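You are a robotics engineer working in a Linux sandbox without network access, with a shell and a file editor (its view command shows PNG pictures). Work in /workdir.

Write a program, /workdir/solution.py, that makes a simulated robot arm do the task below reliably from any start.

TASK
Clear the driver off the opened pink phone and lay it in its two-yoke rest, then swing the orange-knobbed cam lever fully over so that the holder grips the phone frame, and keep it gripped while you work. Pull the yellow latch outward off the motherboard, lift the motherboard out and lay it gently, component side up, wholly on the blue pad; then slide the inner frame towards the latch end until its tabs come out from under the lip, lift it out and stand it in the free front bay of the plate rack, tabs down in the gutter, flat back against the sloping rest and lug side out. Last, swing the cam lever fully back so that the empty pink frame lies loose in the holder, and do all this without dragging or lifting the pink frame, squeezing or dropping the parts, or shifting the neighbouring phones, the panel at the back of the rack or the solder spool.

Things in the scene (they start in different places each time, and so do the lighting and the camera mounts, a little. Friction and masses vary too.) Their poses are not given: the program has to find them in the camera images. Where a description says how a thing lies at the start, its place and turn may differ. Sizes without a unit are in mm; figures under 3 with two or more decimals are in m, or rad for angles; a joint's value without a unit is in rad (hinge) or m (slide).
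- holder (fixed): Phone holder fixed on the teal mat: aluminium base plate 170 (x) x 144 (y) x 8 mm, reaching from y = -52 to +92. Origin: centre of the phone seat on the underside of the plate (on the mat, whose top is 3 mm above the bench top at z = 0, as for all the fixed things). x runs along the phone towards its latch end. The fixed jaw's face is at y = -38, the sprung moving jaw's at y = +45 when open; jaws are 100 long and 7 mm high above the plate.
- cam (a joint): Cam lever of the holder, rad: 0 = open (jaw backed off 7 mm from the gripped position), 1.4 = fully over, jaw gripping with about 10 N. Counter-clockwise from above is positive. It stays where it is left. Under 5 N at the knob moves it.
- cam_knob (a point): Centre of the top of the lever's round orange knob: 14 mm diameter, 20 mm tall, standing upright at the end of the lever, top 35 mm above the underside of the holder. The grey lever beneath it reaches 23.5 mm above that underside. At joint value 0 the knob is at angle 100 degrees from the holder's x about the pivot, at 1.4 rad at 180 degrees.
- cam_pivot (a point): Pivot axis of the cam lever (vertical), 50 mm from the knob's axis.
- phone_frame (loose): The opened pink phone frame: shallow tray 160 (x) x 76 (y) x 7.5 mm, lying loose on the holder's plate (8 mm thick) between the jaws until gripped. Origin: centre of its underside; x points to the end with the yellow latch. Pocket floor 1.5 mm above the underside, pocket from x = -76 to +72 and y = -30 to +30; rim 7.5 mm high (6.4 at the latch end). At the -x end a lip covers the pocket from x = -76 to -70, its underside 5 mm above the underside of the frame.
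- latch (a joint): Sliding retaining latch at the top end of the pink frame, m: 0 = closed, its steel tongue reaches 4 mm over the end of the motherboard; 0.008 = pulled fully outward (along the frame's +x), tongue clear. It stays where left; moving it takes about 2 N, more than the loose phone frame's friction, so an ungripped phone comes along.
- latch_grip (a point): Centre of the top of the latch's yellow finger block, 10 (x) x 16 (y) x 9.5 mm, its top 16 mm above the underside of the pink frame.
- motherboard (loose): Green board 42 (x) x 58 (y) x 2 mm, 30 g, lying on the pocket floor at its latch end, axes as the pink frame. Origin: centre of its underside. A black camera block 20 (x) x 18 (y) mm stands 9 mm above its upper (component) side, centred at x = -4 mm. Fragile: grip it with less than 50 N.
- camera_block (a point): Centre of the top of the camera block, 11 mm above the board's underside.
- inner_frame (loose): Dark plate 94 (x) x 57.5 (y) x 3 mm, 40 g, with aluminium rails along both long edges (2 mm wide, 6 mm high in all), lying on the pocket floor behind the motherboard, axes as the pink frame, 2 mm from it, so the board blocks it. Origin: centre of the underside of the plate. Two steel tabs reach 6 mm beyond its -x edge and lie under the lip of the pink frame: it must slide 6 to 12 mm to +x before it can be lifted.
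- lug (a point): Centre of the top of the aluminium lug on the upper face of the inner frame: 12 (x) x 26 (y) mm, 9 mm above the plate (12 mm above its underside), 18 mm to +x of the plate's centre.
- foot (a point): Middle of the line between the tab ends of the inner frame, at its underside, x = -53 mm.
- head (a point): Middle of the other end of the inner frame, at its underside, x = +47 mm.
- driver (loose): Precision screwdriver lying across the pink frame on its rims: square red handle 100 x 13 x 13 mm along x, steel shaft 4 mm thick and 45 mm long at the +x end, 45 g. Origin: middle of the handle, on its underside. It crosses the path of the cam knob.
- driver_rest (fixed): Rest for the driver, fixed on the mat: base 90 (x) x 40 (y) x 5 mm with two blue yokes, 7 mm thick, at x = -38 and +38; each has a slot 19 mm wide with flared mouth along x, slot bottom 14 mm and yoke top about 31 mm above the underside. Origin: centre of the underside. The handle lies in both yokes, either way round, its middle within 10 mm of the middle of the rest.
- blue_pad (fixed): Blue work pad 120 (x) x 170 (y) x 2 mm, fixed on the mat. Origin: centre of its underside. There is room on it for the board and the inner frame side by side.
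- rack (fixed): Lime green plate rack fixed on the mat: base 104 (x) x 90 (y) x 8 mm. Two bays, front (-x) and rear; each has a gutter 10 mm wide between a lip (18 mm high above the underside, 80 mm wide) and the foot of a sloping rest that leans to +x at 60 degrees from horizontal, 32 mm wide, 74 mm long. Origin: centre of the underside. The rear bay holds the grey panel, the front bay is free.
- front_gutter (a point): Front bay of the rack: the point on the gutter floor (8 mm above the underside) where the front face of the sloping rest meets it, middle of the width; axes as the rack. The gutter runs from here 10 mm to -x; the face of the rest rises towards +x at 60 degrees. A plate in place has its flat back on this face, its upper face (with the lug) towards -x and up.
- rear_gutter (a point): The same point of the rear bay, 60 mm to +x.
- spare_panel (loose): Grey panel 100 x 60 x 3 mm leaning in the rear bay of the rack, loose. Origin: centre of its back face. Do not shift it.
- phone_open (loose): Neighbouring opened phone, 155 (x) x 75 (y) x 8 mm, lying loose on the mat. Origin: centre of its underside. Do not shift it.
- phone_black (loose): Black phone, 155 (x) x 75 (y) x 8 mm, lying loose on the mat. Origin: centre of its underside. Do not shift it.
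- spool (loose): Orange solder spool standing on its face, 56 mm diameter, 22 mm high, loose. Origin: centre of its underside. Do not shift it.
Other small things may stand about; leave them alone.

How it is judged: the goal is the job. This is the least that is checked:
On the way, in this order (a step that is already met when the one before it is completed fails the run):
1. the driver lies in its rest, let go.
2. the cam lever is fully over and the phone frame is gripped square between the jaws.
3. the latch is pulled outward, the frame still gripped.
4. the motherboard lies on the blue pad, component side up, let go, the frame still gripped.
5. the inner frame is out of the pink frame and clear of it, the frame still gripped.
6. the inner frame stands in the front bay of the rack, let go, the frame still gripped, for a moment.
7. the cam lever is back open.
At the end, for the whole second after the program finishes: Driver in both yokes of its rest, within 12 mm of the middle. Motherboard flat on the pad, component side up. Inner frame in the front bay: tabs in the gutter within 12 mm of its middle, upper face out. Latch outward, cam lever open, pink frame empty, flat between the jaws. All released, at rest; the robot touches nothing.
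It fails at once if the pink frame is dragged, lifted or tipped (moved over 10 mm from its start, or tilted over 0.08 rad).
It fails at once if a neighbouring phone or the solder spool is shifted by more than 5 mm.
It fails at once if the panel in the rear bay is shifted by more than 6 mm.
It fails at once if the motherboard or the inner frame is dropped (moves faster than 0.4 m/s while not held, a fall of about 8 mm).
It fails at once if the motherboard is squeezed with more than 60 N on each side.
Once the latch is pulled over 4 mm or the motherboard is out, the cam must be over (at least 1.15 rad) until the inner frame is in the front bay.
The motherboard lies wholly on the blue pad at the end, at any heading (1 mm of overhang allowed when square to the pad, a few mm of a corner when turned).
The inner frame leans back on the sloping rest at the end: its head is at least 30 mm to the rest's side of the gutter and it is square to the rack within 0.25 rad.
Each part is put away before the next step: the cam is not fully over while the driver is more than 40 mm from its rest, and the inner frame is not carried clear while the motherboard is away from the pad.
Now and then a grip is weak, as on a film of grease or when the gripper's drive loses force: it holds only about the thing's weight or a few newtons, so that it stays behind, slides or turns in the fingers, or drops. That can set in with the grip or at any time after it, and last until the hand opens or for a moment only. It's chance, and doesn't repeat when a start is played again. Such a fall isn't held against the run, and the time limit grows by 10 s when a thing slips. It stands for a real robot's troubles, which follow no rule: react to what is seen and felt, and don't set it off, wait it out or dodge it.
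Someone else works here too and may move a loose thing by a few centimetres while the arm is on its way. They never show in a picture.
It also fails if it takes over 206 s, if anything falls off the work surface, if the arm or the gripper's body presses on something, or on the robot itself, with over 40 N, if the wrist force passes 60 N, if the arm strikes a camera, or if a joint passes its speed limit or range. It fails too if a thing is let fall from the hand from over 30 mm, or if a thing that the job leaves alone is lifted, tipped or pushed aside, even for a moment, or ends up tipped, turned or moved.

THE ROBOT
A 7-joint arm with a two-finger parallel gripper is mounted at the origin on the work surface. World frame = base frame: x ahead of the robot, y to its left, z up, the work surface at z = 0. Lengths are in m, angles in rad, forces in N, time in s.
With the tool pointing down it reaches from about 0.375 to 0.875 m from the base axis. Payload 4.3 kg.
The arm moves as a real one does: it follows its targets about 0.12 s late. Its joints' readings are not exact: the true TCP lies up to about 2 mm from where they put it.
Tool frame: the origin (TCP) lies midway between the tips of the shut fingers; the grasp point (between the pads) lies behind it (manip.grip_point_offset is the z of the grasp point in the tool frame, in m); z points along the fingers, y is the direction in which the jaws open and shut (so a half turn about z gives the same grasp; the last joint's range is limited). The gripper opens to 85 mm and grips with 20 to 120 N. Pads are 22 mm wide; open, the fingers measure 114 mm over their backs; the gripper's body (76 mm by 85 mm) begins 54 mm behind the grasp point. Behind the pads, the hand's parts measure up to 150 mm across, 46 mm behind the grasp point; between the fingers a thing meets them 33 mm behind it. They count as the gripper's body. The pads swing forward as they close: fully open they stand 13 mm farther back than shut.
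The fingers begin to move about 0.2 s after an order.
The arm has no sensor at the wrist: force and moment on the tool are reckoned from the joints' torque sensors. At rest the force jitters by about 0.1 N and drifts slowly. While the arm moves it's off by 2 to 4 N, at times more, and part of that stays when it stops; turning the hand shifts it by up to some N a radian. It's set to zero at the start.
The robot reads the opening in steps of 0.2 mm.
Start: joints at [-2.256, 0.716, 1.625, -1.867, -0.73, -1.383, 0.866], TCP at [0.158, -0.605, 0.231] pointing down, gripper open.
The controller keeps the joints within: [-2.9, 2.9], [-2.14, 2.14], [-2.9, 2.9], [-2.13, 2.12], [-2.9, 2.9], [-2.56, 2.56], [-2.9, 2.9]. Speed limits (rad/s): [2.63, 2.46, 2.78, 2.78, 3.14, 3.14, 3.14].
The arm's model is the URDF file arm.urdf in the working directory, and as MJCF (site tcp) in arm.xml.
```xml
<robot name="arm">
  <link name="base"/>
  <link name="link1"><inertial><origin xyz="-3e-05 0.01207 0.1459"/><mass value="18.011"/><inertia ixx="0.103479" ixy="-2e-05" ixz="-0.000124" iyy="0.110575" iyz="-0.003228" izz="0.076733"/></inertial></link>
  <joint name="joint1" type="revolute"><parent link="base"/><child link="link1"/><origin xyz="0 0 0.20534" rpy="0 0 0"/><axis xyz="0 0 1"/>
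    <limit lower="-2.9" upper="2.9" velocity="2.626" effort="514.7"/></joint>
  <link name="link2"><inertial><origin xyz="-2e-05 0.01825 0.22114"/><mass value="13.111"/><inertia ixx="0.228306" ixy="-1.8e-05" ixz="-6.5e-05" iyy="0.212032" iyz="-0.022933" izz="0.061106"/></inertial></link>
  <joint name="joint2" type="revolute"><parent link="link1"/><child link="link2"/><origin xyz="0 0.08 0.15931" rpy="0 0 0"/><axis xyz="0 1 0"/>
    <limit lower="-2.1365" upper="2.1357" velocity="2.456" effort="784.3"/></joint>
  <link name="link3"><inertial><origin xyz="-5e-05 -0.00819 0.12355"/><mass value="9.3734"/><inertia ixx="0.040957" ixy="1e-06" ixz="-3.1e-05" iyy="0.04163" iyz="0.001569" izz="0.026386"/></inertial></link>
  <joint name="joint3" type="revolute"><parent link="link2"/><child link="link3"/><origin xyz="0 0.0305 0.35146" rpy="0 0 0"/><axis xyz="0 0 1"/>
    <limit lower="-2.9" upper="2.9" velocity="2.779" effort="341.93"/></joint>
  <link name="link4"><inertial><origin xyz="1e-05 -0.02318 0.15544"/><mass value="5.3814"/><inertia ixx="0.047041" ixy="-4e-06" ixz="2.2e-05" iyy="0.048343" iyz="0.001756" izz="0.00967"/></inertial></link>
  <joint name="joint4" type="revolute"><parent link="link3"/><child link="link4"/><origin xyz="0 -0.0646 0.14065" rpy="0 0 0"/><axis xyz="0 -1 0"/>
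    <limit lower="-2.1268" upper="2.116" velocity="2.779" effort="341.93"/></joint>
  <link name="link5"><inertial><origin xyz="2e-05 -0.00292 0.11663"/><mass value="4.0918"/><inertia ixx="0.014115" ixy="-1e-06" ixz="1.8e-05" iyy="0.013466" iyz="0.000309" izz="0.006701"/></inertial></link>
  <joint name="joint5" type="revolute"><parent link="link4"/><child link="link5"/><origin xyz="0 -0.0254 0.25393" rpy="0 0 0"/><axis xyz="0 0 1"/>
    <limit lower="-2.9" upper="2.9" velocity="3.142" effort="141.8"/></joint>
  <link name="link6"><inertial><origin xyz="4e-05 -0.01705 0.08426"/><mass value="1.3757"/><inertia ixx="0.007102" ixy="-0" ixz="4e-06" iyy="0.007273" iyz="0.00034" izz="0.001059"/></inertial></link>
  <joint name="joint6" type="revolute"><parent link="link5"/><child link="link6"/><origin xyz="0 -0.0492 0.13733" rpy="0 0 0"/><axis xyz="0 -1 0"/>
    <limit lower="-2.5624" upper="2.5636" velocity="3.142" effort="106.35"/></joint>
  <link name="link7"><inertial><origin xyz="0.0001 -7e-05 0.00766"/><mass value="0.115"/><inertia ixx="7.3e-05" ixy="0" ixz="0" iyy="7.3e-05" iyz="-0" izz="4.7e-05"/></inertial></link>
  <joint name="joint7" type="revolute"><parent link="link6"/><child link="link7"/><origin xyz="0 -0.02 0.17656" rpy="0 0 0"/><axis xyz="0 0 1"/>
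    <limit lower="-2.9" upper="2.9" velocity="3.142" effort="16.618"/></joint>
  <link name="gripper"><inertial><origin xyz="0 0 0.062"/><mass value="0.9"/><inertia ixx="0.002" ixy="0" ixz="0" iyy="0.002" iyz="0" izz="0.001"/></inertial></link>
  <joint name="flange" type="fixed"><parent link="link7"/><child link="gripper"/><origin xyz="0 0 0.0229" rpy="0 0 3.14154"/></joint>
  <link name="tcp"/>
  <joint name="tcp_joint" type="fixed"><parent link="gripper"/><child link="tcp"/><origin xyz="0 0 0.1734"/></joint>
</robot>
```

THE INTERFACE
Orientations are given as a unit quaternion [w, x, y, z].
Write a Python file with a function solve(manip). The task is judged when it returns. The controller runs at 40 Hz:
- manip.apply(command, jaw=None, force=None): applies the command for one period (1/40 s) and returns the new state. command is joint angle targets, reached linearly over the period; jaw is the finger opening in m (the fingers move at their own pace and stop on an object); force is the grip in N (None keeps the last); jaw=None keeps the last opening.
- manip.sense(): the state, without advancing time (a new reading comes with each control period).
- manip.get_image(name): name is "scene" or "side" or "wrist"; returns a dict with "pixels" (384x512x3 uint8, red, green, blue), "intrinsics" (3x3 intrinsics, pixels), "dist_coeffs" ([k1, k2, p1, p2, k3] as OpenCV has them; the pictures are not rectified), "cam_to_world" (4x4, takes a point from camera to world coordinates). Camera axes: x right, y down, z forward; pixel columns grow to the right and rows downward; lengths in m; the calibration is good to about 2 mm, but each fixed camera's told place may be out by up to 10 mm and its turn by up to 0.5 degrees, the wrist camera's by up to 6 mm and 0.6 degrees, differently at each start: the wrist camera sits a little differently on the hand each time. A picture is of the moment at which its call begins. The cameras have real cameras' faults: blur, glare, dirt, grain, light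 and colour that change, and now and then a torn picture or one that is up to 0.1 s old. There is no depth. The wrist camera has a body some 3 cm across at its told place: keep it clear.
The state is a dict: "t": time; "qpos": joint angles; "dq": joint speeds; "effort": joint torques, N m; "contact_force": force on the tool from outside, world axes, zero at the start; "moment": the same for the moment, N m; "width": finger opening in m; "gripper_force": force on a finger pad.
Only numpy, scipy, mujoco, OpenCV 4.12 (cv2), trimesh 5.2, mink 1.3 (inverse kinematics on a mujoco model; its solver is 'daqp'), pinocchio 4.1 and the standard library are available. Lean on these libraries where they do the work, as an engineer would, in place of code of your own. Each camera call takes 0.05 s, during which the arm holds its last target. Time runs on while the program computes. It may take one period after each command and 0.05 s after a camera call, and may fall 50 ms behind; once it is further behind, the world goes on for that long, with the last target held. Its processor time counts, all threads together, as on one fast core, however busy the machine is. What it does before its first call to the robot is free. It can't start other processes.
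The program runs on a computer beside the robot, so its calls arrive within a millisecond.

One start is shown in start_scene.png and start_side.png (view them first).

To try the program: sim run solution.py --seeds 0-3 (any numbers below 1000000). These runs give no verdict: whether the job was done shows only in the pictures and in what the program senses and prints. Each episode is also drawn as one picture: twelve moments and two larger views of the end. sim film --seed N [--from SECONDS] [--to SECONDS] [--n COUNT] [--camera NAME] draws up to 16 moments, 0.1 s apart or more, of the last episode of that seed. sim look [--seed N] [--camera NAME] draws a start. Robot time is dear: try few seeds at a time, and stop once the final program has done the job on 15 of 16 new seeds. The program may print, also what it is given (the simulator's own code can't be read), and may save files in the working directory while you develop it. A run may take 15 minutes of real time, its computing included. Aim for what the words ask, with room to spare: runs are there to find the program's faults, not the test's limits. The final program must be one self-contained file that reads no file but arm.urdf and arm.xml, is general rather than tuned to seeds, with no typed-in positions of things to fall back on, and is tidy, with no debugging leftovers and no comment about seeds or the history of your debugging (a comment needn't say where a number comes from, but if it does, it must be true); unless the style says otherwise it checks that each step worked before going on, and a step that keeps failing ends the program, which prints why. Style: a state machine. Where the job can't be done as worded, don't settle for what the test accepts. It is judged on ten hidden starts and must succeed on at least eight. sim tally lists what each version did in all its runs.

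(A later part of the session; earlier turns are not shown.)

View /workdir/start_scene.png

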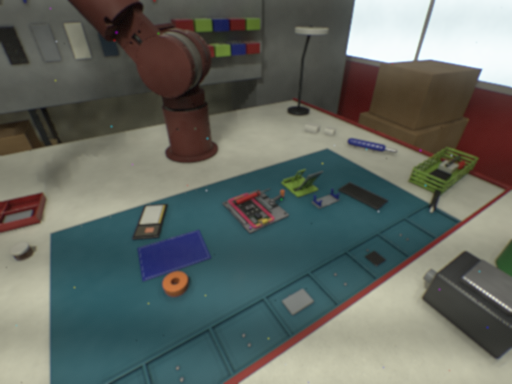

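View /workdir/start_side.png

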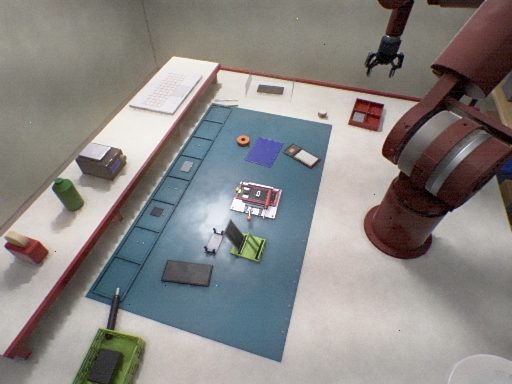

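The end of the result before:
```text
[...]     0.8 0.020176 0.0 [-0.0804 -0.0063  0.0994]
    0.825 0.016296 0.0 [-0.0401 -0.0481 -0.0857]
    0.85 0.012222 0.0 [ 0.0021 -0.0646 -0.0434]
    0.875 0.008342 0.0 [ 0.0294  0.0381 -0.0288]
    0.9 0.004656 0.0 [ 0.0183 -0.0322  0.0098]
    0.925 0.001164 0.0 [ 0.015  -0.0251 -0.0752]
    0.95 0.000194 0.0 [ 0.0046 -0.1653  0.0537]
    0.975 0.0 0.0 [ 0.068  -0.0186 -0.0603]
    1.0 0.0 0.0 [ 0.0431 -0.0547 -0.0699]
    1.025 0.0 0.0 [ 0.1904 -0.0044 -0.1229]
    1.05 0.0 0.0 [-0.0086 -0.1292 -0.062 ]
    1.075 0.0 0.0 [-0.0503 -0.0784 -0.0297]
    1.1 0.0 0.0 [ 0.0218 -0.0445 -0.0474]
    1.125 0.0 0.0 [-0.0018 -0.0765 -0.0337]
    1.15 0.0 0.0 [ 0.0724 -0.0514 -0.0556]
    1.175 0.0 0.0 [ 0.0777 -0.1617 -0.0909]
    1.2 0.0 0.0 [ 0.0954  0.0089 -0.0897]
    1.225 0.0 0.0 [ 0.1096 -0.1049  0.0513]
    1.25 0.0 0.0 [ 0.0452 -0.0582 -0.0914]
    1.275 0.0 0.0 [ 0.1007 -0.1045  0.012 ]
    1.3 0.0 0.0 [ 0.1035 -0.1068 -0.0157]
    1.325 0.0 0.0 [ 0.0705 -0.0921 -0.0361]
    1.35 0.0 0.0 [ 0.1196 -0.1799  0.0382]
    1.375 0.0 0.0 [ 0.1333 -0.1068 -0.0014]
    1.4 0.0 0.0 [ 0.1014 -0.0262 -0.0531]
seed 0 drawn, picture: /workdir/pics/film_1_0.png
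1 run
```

```bash
cd /workdir; mkdir -p looks; time (for s in $(seq 0 47); do f=$(sim look --seed $s --camera side | awk '{print $2}'); mv $f looks/side_$s.png; done); python -c "
import cv2,numpy as np
I=[cv2.imread(f'looks/side_{i}.png')[90:370,90:340] for i in range(8,40)]
cv2.imwrite('m.png',np.vstack([np.hstack(I[i*8:i*8+8]) for i in range(4)]))"
```

View /workdir/m.png

```text

real	2m8.934s
user	0m1.800s
sys	0m0.547s
```

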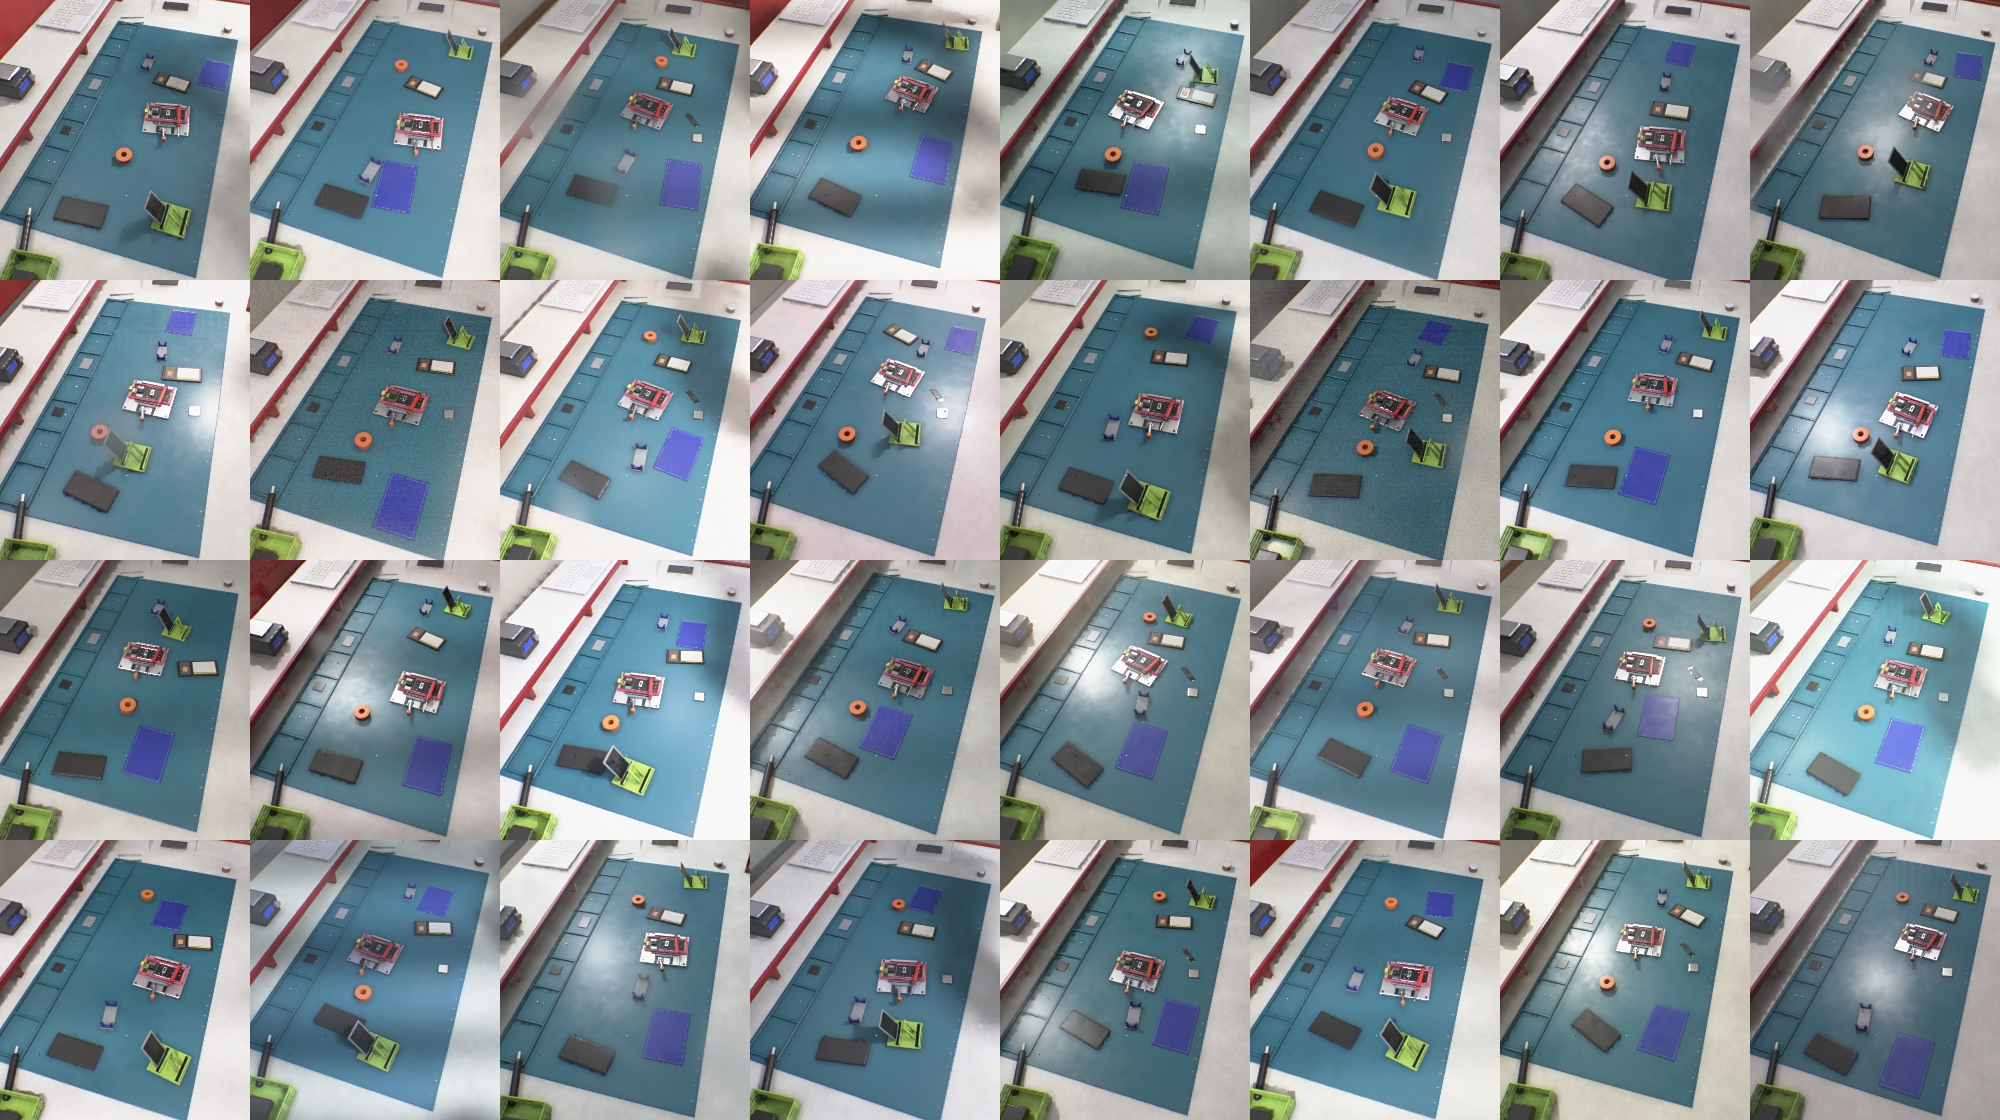

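```bash
cd /workdir; cat > dev/stats.py <<'E'
import cv2,numpy as np
K=np.array([[314.9,0,248.8],[0,314.1,193.3],[0,0,1]]);D=np.array([-0.0514,0.0538,-0.0002,0.0007,-0.0175])
T=np.array([[-0.9549,-0.2312,0.1861,0.3295],[-0.2964,0.7091,-0.6398,0.75],[0.016,-0.6661,-0.7457,0.9096]])
def bp(uv,z):
    n=cv2.undistortPoints(np.float64(uv).reshape(-1,1,2),K,D).reshape(-1,2); r=np.c_[n,np.ones(len(n))]@T[:,:3].T
    return T[:,3]+r*((z-T[2,3])/r[:,2:])
np.set_printoptions(precision=3,suppress=True)
for s in range(48):
    h=cv2.cvtColor(cv2.GaussianBlur(cv2.imread(f'looks/side_{s}.png'),(0,0),1),cv2.COLOR_BGR2HSV)
    o=[]
    for lo,hi in [((30,100,50),(50,255,255)),((112,80,50),(130,255,255)),((168,100,70),(180,255,255))]:
        v,u=np.nonzero(cv2.inRange(h,lo,hi));P=bp(np.c_[u,v],.012);P=P[(P[:,0]>.33)&(P[:,0]<.75)&(abs(P[:,1])<.45)];o+=list(np.median(P[:,:2],0))
    print(s,np.array(o), round(np.hypot(*o[:2]),3))
E
python dev/stats.py; python -c "
import cv2
cv2.imwrite('m.png',cv2.resize(cv2.imread('looks/side_0.png'),None,fx=3,fy=3,interpolation=cv2.INTER_CUBIC))"
```

View /workdir/m.png

```text
0 [ 0.516  0.319  0.453 -0.307  0.568 -0.036] 0.606
1 [ 0.393  0.286  0.578 -0.345  0.486 -0.082] 0.486
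2 [ 0.394  0.379  0.496 -0.331  0.437  0.138] 0.547
3 [ 0.394 -0.322  0.415  0.392  0.597  0.069] 0.509
4 [ 0.454 -0.376  0.438  0.331  0.539  0.131] 0.59
5 [ 0.569 -0.312  0.399  0.362  0.576  0.117] 0.649
6 [ 0.474  0.417  0.473 -0.151  0.49   0.053] 0.631
7 [ 0.435  0.237  0.575 -0.337  0.561  0.091] 0.495
8 [ 0.379  0.403  0.386 -0.245  0.472  0.04 ] 0.553
9 [ 0.413 -0.392  0.494  0.325  0.445  0.077] 0.569
10 [ 0.535 -0.368  0.387  0.283  0.554  0.031] 0.649
11 [ 0.454 -0.429  0.407  0.194  0.519 -0.066] 0.624
12 [ 0.395 -0.253  0.489  0.328  0.587  0.042] 0.469
13 [ 0.461  0.368  0.412 -0.226  0.524  0.046] 0.59
14 [ 0.447  0.351  0.556 -0.333  0.46   0.147] 0.568
15 [ 0.444  0.27   0.382 -0.307  0.432 -0.041] 0.52
16 [ 0.524  0.319  0.571 -0.387  0.536  0.068] 0.613
17 [ 0.408 -0.33   0.436  0.399  0.524  0.083] 0.525
18 [ 0.484 -0.333  0.405  0.252  0.548  0.069] 0.588
19 [ 0.493  0.198  0.414 -0.33     nan    nan] 0.531
20 [ 0.434  0.416  0.474 -0.371  0.5    0.116] 0.601
21 [ 0.401  0.254  0.54  -0.344  0.556  0.124] 0.475
22 [ 0.401 -0.388  0.485  0.351  0.528 -0.005] 0.558
23 [ 0.475  0.324  0.431 -0.297  0.471  0.113] 0.575
24 [ 0.531 -0.215  0.474  0.343  0.571 -0.03 ] 0.573
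25 [ 0.437 -0.401  0.383  0.352  0.437  0.101] 0.594
26 [ 0.485  0.419  0.473 -0.218  0.555  0.112] 0.64
27 [ 0.46  -0.426  0.537  0.283  0.512  0.052] 0.627
28 [ 0.543 -0.295  0.498  0.338    nan    nan] 0.618
29 [ 0.474 -0.407  0.421  0.325  0.576  0.021] 0.624
30 [ 0.377 -0.255  0.515  0.24     nan    nan] 0.455
31 [ 0.517 -0.323  0.478  0.315  0.517  0.062] 0.609
32 [ 0.379  0.416  0.564 -0.178  0.466  0.122] 0.563
33 [ 0.507  0.412  0.52  -0.293  0.62   0.054] 0.654
34 [ 0.503 -0.421  0.418  0.335  0.479 -0.012] 0.656
35 [ 0.445  0.34   0.568 -0.283  0.491  0.115] 0.56
36 [ 0.442 -0.309  0.403  0.295  0.561  0.131] 0.54
37 [ 0.423  0.391  0.5   -0.268  0.473  0.138] 0.576
38 [ 0.493 -0.426  0.433  0.323  0.558 -0.023] 0.651
39 [ 0.391 -0.372  0.42   0.397  0.47  -0.053] 0.54
40 [ 0.538 -0.395  0.495  0.377  0.526  0.155] 0.667
41 [ 0.542 -0.236  0.384  0.4    0.476  0.028] 0.592
42 [ 0.507 -0.247  0.481  0.278  0.524  0.029] 0.564
43 [ 0.443 -0.384  0.399  0.299  0.619  0.067] 0.587
44 [ 0.425 -0.242  0.427  0.256  0.501  0.049] 0.489
45 [ 0.516  0.279  0.453 -0.3    0.496  0.056] 0.586
46 [ 0.428 -0.373  0.421  0.229  0.566  0.064] 0.568
47 [ 0.49  -0.4    0.447  0.36   0.463  0.149] 0.633
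numpy/_core/fromnumeric.py:3860: RuntimeWarning: Mean of empty slice.
  return _methods._mean(a, axis=axis, dtype=dtype,
numpy/_core/_methods.py:136: RuntimeWarning: invalid value encountered in divide
  ret = um.true_divide(
```

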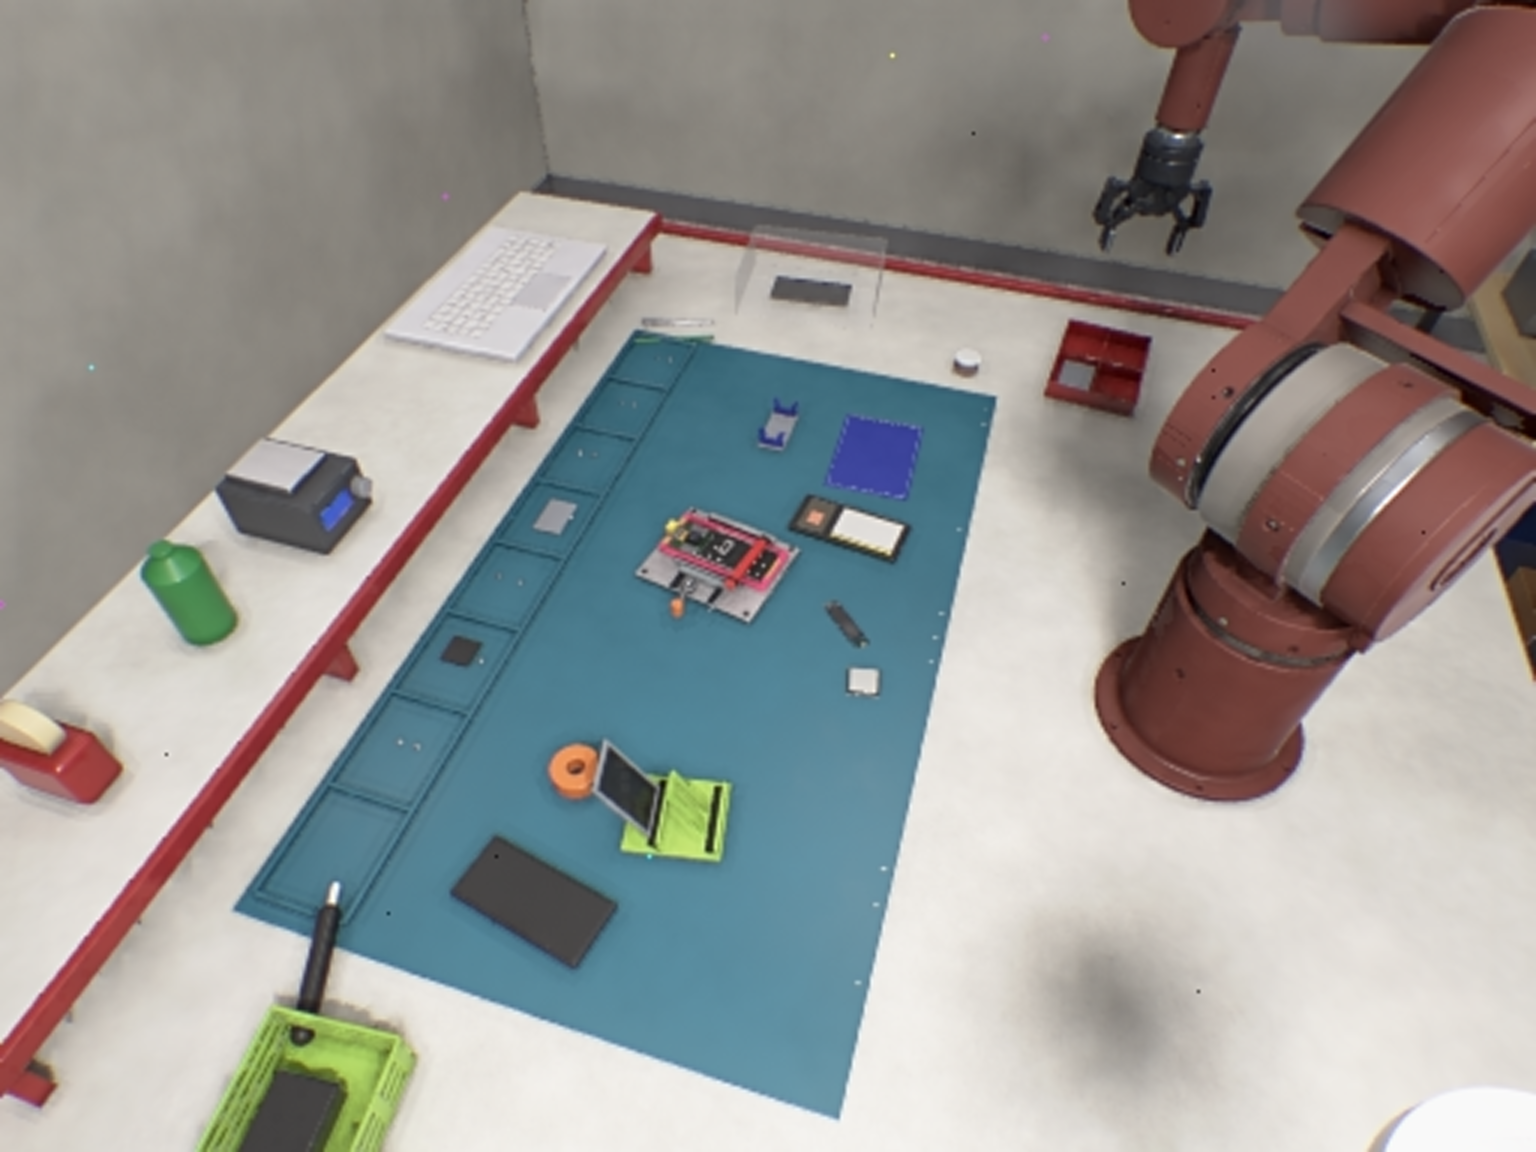

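```bash
cd /workdir; cat > dev/kin.py <<'E'
import numpy as np, mujoco, mink
from scipy.spatial.transform import Rotation as Rot
model=mujoco.MjModel.from_xml_path('arm.xml'); cfg=mink.Configuration(model)
task=mink.FrameTask('tcp','site',1.0,0.3,lm_damping=1e-3)
post=mink.PostureTask(model,cost=[0,0,3e-3,0,0,0,0])
lim=[mink.ConfigurationLimit(model,min_distance_from_limits=0.04)]
Q0=np.array([-2.256, 0.716, 1.625, -1.867, -0.73, -1.383, 0.866])
def fk(q):
    cfg.update(q); return cfg.get_transform_frame_to_world('tcp','site').as_matrix()
def ik(T,q,n=4,q3=1.625):
    cfg.update(q); task.set_target(mink.SE3.from_matrix(T)); p=Q0.copy();p[2]=q3;post.set_target(p)
    for i in range(n):
        v=mink.solve_ik(cfg,[task,post],1.0,'daqp',damping=1e-6,limits=lim); m=abs(v).max()
        cfg.integrate_inplace(v*min(1,.2/max(m,1e-9)),1.0)
        if m<1e-4:break
    return cfg.q.copy(), np.linalg.norm(task.compute_error(cfg))
def tool(p,yaw=0,tilt=0):
    T=np.eye(4);T[:3,:3]=Rot.from_euler('ZYX',[yaw,tilt,np.pi]).as_matrix();T[:3,3]=p;return T
E
cat > dev/r.py <<'E'
exec(open('dev/kin.py').read())
np.set_printoptions(precision=2,suppress=True)
import time
for q3 in [0,.8,1.2,1.625]:
  print('q3',q3)
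  q0,_=ik(tool([.55,0,.2]),Q0,100,q3)
  for p,y,t in [([.36,0,.02],0,0),([.4,0,.02],0,0),([.38,0,.1],0,0),([.5,0,.02],0,0),([.65,0,.02],0,0),([.78,0,.02],0,0),([.65,.1,.02],0,45),([.65,.1,.02],0,30),([.45,.1,.02],0,45),([.37,.25,.08],0.2,-15),([.37,-.25,.08],-.2,-15),([.37,.25,.08],0.2,-25),([.37,-.25,.08],-.2,-25),([.5,.3,.08],0,-30)]:
    q,e=ik(tool(p,y,np.radians(t)),q0,100,q3);print(p,y,t,q,round(e,5))
t=time.time()
for i in range(100): ik(tool([.55,0.005,.2]),q0)
print((time.time()-t)*10,'ms')
E
python dev/r.py
```

```text
q3 0
[0.36, 0, 0.02] 0 0 [ 0.48  0.81 -0.54 -2.09  0.91 -0.5  -0.76] 0.00014
[0.4, 0, 0.02] 0 0 [ 0.32  0.72 -0.29 -2.09  0.5  -0.4  -0.36] 6e-05
[0.38, 0, 0.1] 0 0 [ 0.45  0.56 -0.44 -2.09  0.43 -0.58 -0.29] 0.00011
[0.5, 0, 0.02] 0 0 [ 0.1   0.7  -0.   -1.96  0.   -0.48  0.1 ] 0.0
[0.65, 0, 0.02] 0 0 [ 0.07  0.88  0.   -1.5  -0.   -0.76  0.08] 0.0
[0.78, 0, 0.02] 0 0 [ 0.06  1.1   0.   -0.99 -0.   -1.05  0.06] 0.0
[0.65, 0.1, 0.02] 0 45 [-0.02  1.54  1.28 -0.23 -1.02 -2.37  0.36] 0.10275
[0.65, 0.1, 0.02] 0 30 [ 0.18  1.32  0.   -0.61  0.09 -1.73  0.17] 0.0
[0.45, 0.1, 0.02] 0 45 [ 0.21  1.15  0.   -1.21  0.15 -1.56  0.15] 0.0
[0.37, 0.25, 0.08] 0.2 -15 [ 1.21  0.69 -0.57 -2.09  0.76 -0.3  -0.12] 0.0001
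[0.37, -0.25, 0.08] -0.2 -15 [-0.31  0.6  -0.42 -2.09  0.96 -0.42 -1.31] 0.00011
[0.37, 0.25, 0.08] 0.2 -25 [ 1.54  1.27 -1.29 -2.09  1.81 -0.87 -0.91] 0.03611
[0.37, -0.25, 0.08] -0.2 -25 [-0.06  1.34 -1.35 -2.09  1.88 -1.43 -2.02] 0.0295
[0.5, 0.3, 0.08] 0 -30 [ 1.27  0.88 -0.56 -2.03  0.03  0.01  0.92] 7e-05
q3 0.8
[0.36, 0, 0.02] 0 0 [ 0.48  0.81 -0.54 -2.09  0.91 -0.49 -0.76] 0.00035
[0.4, 0, 0.02] 0 0 [ 0.32  0.72 -0.29 -2.09  0.49 -0.4  -0.36] 0.00022
[0.38, 0, 0.1] 0 0 [ 0.45  0.56 -0.43 -2.09  0.43 -0.58 -0.29] 0.00032
[0.5, 0, 0.02] 0 0 [-0.11  0.64  0.27 -2.09 -0.37 -0.46  0.44] 0.00016
[0.65, 0, 0.02] 0 0 [-0.47  0.82  0.8  -1.81 -0.78 -0.85  0.72] 0.0
[0.78, 0, 0.02] 0 0 [-0.36  1.02  0.8  -1.31 -0.75 -1.11  0.52] 0.0
[0.65, 0.1, 0.02] 0 45 [-0.08  1.45  1.14 -0.47 -0.82 -2.22  0.45] 0.02654
[0.65, 0.1, 0.02] 0 30 [-0.14  1.2   0.8  -0.94 -0.53 -1.71  0.49] 0.0
[0.45, 0.1, 0.02] 0 45 [-0.26  1.09  0.8  -1.49 -0.35 -1.57  0.63] 0.0
[0.37, 0.25, 0.08] 0.2 -15 [ 1.21  0.69 -0.57 -2.09  0.76 -0.3  -0.12] 0.00024
[0.37, -0.25, 0.08] -0.2 -15 [-0.31  0.6  -0.42 -2.09  0.96 -0.42 -1.31] 0.00031
[0.37, 0.25, 0.08] 0.2 -25 [ 1.52  1.1  -1.14 -2.09  1.74 -0.66 -0.91] 0.04009
[0.37, -0.25, 0.08] -0.2 -25 [-0.07  1.11 -1.16 -2.09  1.79 -1.16 -2.05] 0.04298
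[0.5, 0.3, 0.08] 0 -30 [ 1.27  0.88 -0.55 -2.05 -0.06  0.02  1.02] 0.00946
q3 1.2
[0.36, 0, 0.02] 0 0 [ 0.47  0.81 -0.54 -2.09  0.91 -0.49 -0.76] 0.00045
[0.4, 0, 0.02] 0 0 [ 0.32  0.72 -0.29 -2.09  0.49 -0.4  -0.36] 0.0003
[0.38, 0, 0.1] 0 0 [ 0.45  0.56 -0.43 -2.09  0.42 -0.58 -0.29] 0.00043
[0.5, 0, 0.02] 0 0 [-0.11  0.64  0.27 -2.09 -0.37 -0.46  0.44] 0.00028
[0.65, 0, 0.02] 0 0 [-0.72  0.96  1.2  -1.91 -1.05 -1.08  0.94] 0.0
[0.78, 0, 0.02] 0 0 [-0.57  1.14  1.2  -1.43 -1.07 -1.3   0.71] 0.0
[0.65, 0.1, 0.02] 0 45 [-0.13  1.49  1.38 -0.49 -1.03 -2.29  0.48] 0.02994
[0.65, 0.1, 0.02] 0 30 [-0.32  1.27  1.2  -1.08 -0.81 -1.82  0.67] 0.0
[0.45, 0.1, 0.02] 0 45 [-0.49  1.21  1.2  -1.6  -0.57 -1.7   0.9 ] 0.0
[0.37, 0.25, 0.08] 0.2 -15 [ 1.21  0.69 -0.57 -2.09  0.76 -0.3  -0.11] 0.00031
[0.37, -0.25, 0.08] -0.2 -15 [-0.31  0.6  -0.42 -2.09  0.96 -0.42 -1.31] 0.00041
[0.37, 0.25, 0.08] 0.2 -25 [ 1.51  1.08 -1.13 -2.09  1.73 -0.64 -0.91] 0.03802
[0.37, -0.25, 0.08] -0.2 -25 [-0.07  1.09 -1.14 -2.09  1.78 -1.14 -2.05] 0.04099
[0.5, 0.3, 0.08] 0 -30 [ 1.27  0.88 -0.55 -2.01  0.15 -0.02  0.8 ] 0.0094
q3 1.625
[0.36, 0, 0.02] 0 0 [ 0.47  0.81 -0.54 -2.09  0.9  -0.49 -0.76] 0.00056
[0.4, 0, 0.02] 0 0 [ 0.32  0.72 -0.29 -2.09  0.49 -0.4  -0.36] 0.00038
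[0.38, 0, 0.1] 0 0 [ 0.45  0.56 -0.43 -2.09  0.42 -0.58 -0.28] 0.00054
[0.5, 0, 0.02] 0 0 [-0.11  0.64  0.27 -2.09 -0.37 -0.46  0.44] 0.00041
[0.65, 0, 0.02] 0 0 [-0.88  1.29  1.62 -1.96 -1.29 -1.51  1.08] 0.0
[0.78, 0, 0.02] 0 0 [-0.69  1.39  1.62 -1.48 -1.39 -1.64  0.8 ] 0.0
[0.65, 0.1, 0.02] 0 45 [-0.18  1.55  1.68 -0.53 -1.32 -2.38  0.5 ] 0.02322
[0.65, 0.1, 0.02] 0 30 [-0.45  1.46  1.62 -1.16 -1.11 -2.04  0.83] 0.0
[0.45, 0.1, 0.02] 0 45 [-0.65  1.5   1.62 -1.67 -0.77 -1.98  1.2 ] 0.0
[0.37, 0.25, 0.08] 0.2 -15 [ 1.21  0.69 -0.56 -2.09  0.76 -0.3  -0.11] 0.00039
[0.37, -0.25, 0.08] -0.2 -15 [-0.31  0.6  -0.41 -2.09  0.96 -0.42 -1.31] 0.00052
[0.37, 0.25, 0.08] 0.2 -25 [ 1.51  1.08 -1.12 -2.09  1.73 -0.63 -0.91] 0.03536
[0.37, -0.25, 0.08] -0.2 -25 [-0.06  1.21 -1.25 -2.09  1.83 -1.28 -2.04] 0.02848
[0.5, 0.3, 0.08] 0 -30 [ 1.27  0.88 -0.55 -2.05 -0.05  0.02  1.01] 0.01468
0.5130362510681152 ms
```

```bash
cd /workdir; (cat dev/kin.py; cat <<'E'
import pickle
def solve(manip):
    np.set_printoptions(precision=4,suppress=True,linewidth=200)
    S={'q':manip.sense()['qpos'].copy()}; out=[]
    def go(T,seed=None):
        q0=S['q'];q1,e=ik(T,q0 if seed is None else seed,100,-.3)
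        n=int(40*max(.8,1.875*abs(q1-q0).max()/1.5))
        for i in range(1,n+1):
            u=i/n;manip.apply(q0+(q1-q0)*u**3*(10-15*u+6*u*u))
        S['q']=q1; er=[]
        for i in range(20):
            s=manip.apply(q1); er.append(np.linalg.norm(fk(s['qpos'])[:3,3]-T[:3,3])*1e3)
        im=manip.get_image('wrist'); im['T']=fk(s['qpos']); out.append(im)
        print(np.round(er[::2],2),(np.linalg.inv(im['T'])@im['cam_to_world'])[:3,3]*1e3,s['contact_force'])
    go(tool([.5,-.28,.23]),np.array([-.3,.5,-.3,-1.8,.2,-.8,0]))
    go(tool([.5,0,.23]));go(tool([.5,.28,.23]))
    for y in [0,1.57,-1.57]: go(tool([.5,.32,.12],y))
    go(tool([.5,.32,.11],1.57,.7))
    go(tool([.48,.32,.07],0,-.3))
    for y in [0,1.57,-1.57]: go(tool([.585,-.01,.06],y))
    for p in [[.53,-.04,.04],[.6,-.04,.04],[.56,.03,.04]]: go(tool(p))
    go(tool([.585,-.02,.05],0,.6));go(tool([.585,-.02,.05],1.57,.7));go(tool([.585,-.02,.05],-1.57,.7))
    for y in [0,-1.57]: go(tool([.58,-.33,.05],y))
    go(tool([.58,-.33,.05],1.57,.6))
    go(tool([.45,-.3,.1]))
    pickle.dump(out,open('data/explore.pkl','wb'))
E
) > dev/p1.py; sim run dev/p1.py --seeds 0; python -c "
import cv2,numpy as np,pickle
I=[v['pixels'][...,::-1] for v in pickle.load(open('data/explore.pkl','rb'))]
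print(len(I));I+=[I[0]*0]*3
cv2.imwrite('m.png',np.vstack([np.hstack(I[i*4:i*4+4]) for i in range(3)]))
cv2.imwrite('m2.png',np.vstack([np.hstack(I[i*4:i*4+4]) for i in range(3,6)]))"
```

View /workdir/m.png

View /workdir/m2.png

```text
seed 0: ran (51.03 s)
  peaks (forces smoothed over 0.04 s; joint_speed as a share of its limit): {'wrist_N': 14.33, 'joint_speed': 0.57}
  printed:
    [1.75 1.47 1.35 1.28 1.24 1.18 1.05 0.83 0.51 0.28] [  66.7796    7.482  -141.9714] [-5.5538 -2.6464 -1.6923]
    [5.91 6.91 6.48 5.38 4.46 4.05 3.73 3.35 2.99 2.93] [  66.7713    7.4913 -141.9581] [-6.1798 -1.9203 -1.6537]
    [4.25 4.19 4.38 3.96 3.46 3.33 3.35 3.08 2.5  2.08] [  66.7756    7.4884 -141.959 ] [-5.7404 -3.3411 -1.0818]
    [0.42 1.29 1.1  0.43 0.78 1.54 1.95 1.92 1.74 1.59] [  66.7717    7.4838 -141.9658] [-7.5921 -1.498  -1.0808]
    [0.91 0.75 0.57 0.39 0.28 0.23 0.21 0.21 0.21 0.21] [  66.7678    7.4929 -141.9616] [ -4.6368 -10.242   -0.0287]
    [0.54 0.53 0.54 0.54 0.54 0.54 0.53 0.53 0.52 0.53] [  66.7651    7.4915 -141.9608] [-0.5456 -0.4118 -0.2169]
    [0.3  0.2  0.14 0.12 0.13 0.12 0.11 0.12 0.13 0.13] [  66.773     7.4902 -141.9795] [ -4.5556 -10.5329   1.2263]
    [3.02 2.53 2.05 1.72 1.43 1.12 0.79 0.61 0.55 0.47] [  66.7758    7.4918 -141.9643] [-5.9632 -2.149  -1.5748]
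    [4.66 4.61 4.2  3.53 2.63 1.76 1.07 0.68 0.45 0.33] [  66.7777    7.4719 -141.9517] [-6.5574 -1.7877 -0.5624]
    [0.26 0.25 0.32 0.51 0.67 0.74 0.74 0.74 0.75 0.73] [  66.776     7.481  -141.9562] [ -3.3103 -10.1941  -0.4629]
    [0.3  0.3  0.3  0.32 0.31 0.33 0.33 0.32 0.37 0.5 ] [  66.7737    7.4818 -141.9722] [ 1.6655  0.4462 -0.8306]
    [1.71 1.09 0.61 0.37 0.33 0.4  0.47 0.43 0.37 0.28] [  66.7837    7.4812 -141.9639] [-5.3719 -2.4328 -0.458 ]
    [0.62 0.69 0.46 0.39 0.4  0.46 0.5  0.56 0.58 0.62] [  66.7722    7.4985 -141.959 ] [-7.6421 -2.5708  1.6414]
    [1.95 2.09 2.12 2.13 2.08 1.9  1.63 1.35 1.19 1.05] [  66.7787    7.4917 -141.9622] [-6.1122 -3.083   0.0569]
    [6.23 5.07 4.24 3.26 2.22 1.31 0.78 0.72 0.82 0.91] [  66.7708    7.4888 -141.9596] [-5.3972 -2.2008  3.2752]
    [4.48 4.58 4.27 3.55 2.47 1.36 0.58 0.55 0.73 0.77] [  66.7863    7.4862 -141.9617] [-3.9958 -9.7231  3.8197]
    [3.74 2.75 2.36 2.18 1.98 1.68 1.29 0.95 0.69 0.5 ] [  66.771     7.4813 -141.9681] [ 0.5695 -0.1136  2.7007]
    [6.59 5.15 4.11 3.23 2.48 1.79 1.27 0.9  0.66 0.51] [  66.7765    7.4898 -141.9645] [-5.8672 -3.1752 -1.4045]
    [0.13 0.13 0.13 0.12 0.12 0.13 0.13 0.11 0.13 0.12] [  66.7711    7.4816 -141.9705] [-0.2329  0.1485 -1.6016]
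    [2.14 1.55 1.18 1.   0.88 0.79 0.68 0.53 0.39 0.29] [  66.76      7.4885 -141.9584] [-4.8218 -9.0782  3.0852]
    [2.13 1.93 1.47 1.   1.03 1.33 1.44 1.24 0.93 0.6 ] [  66.7621    7.4895 -141.9479] [-6.0795 -2.2349 -1.0303]
seed 0 drawn, picture: /workdir/pics/film_2_0.png
1 run
21
```

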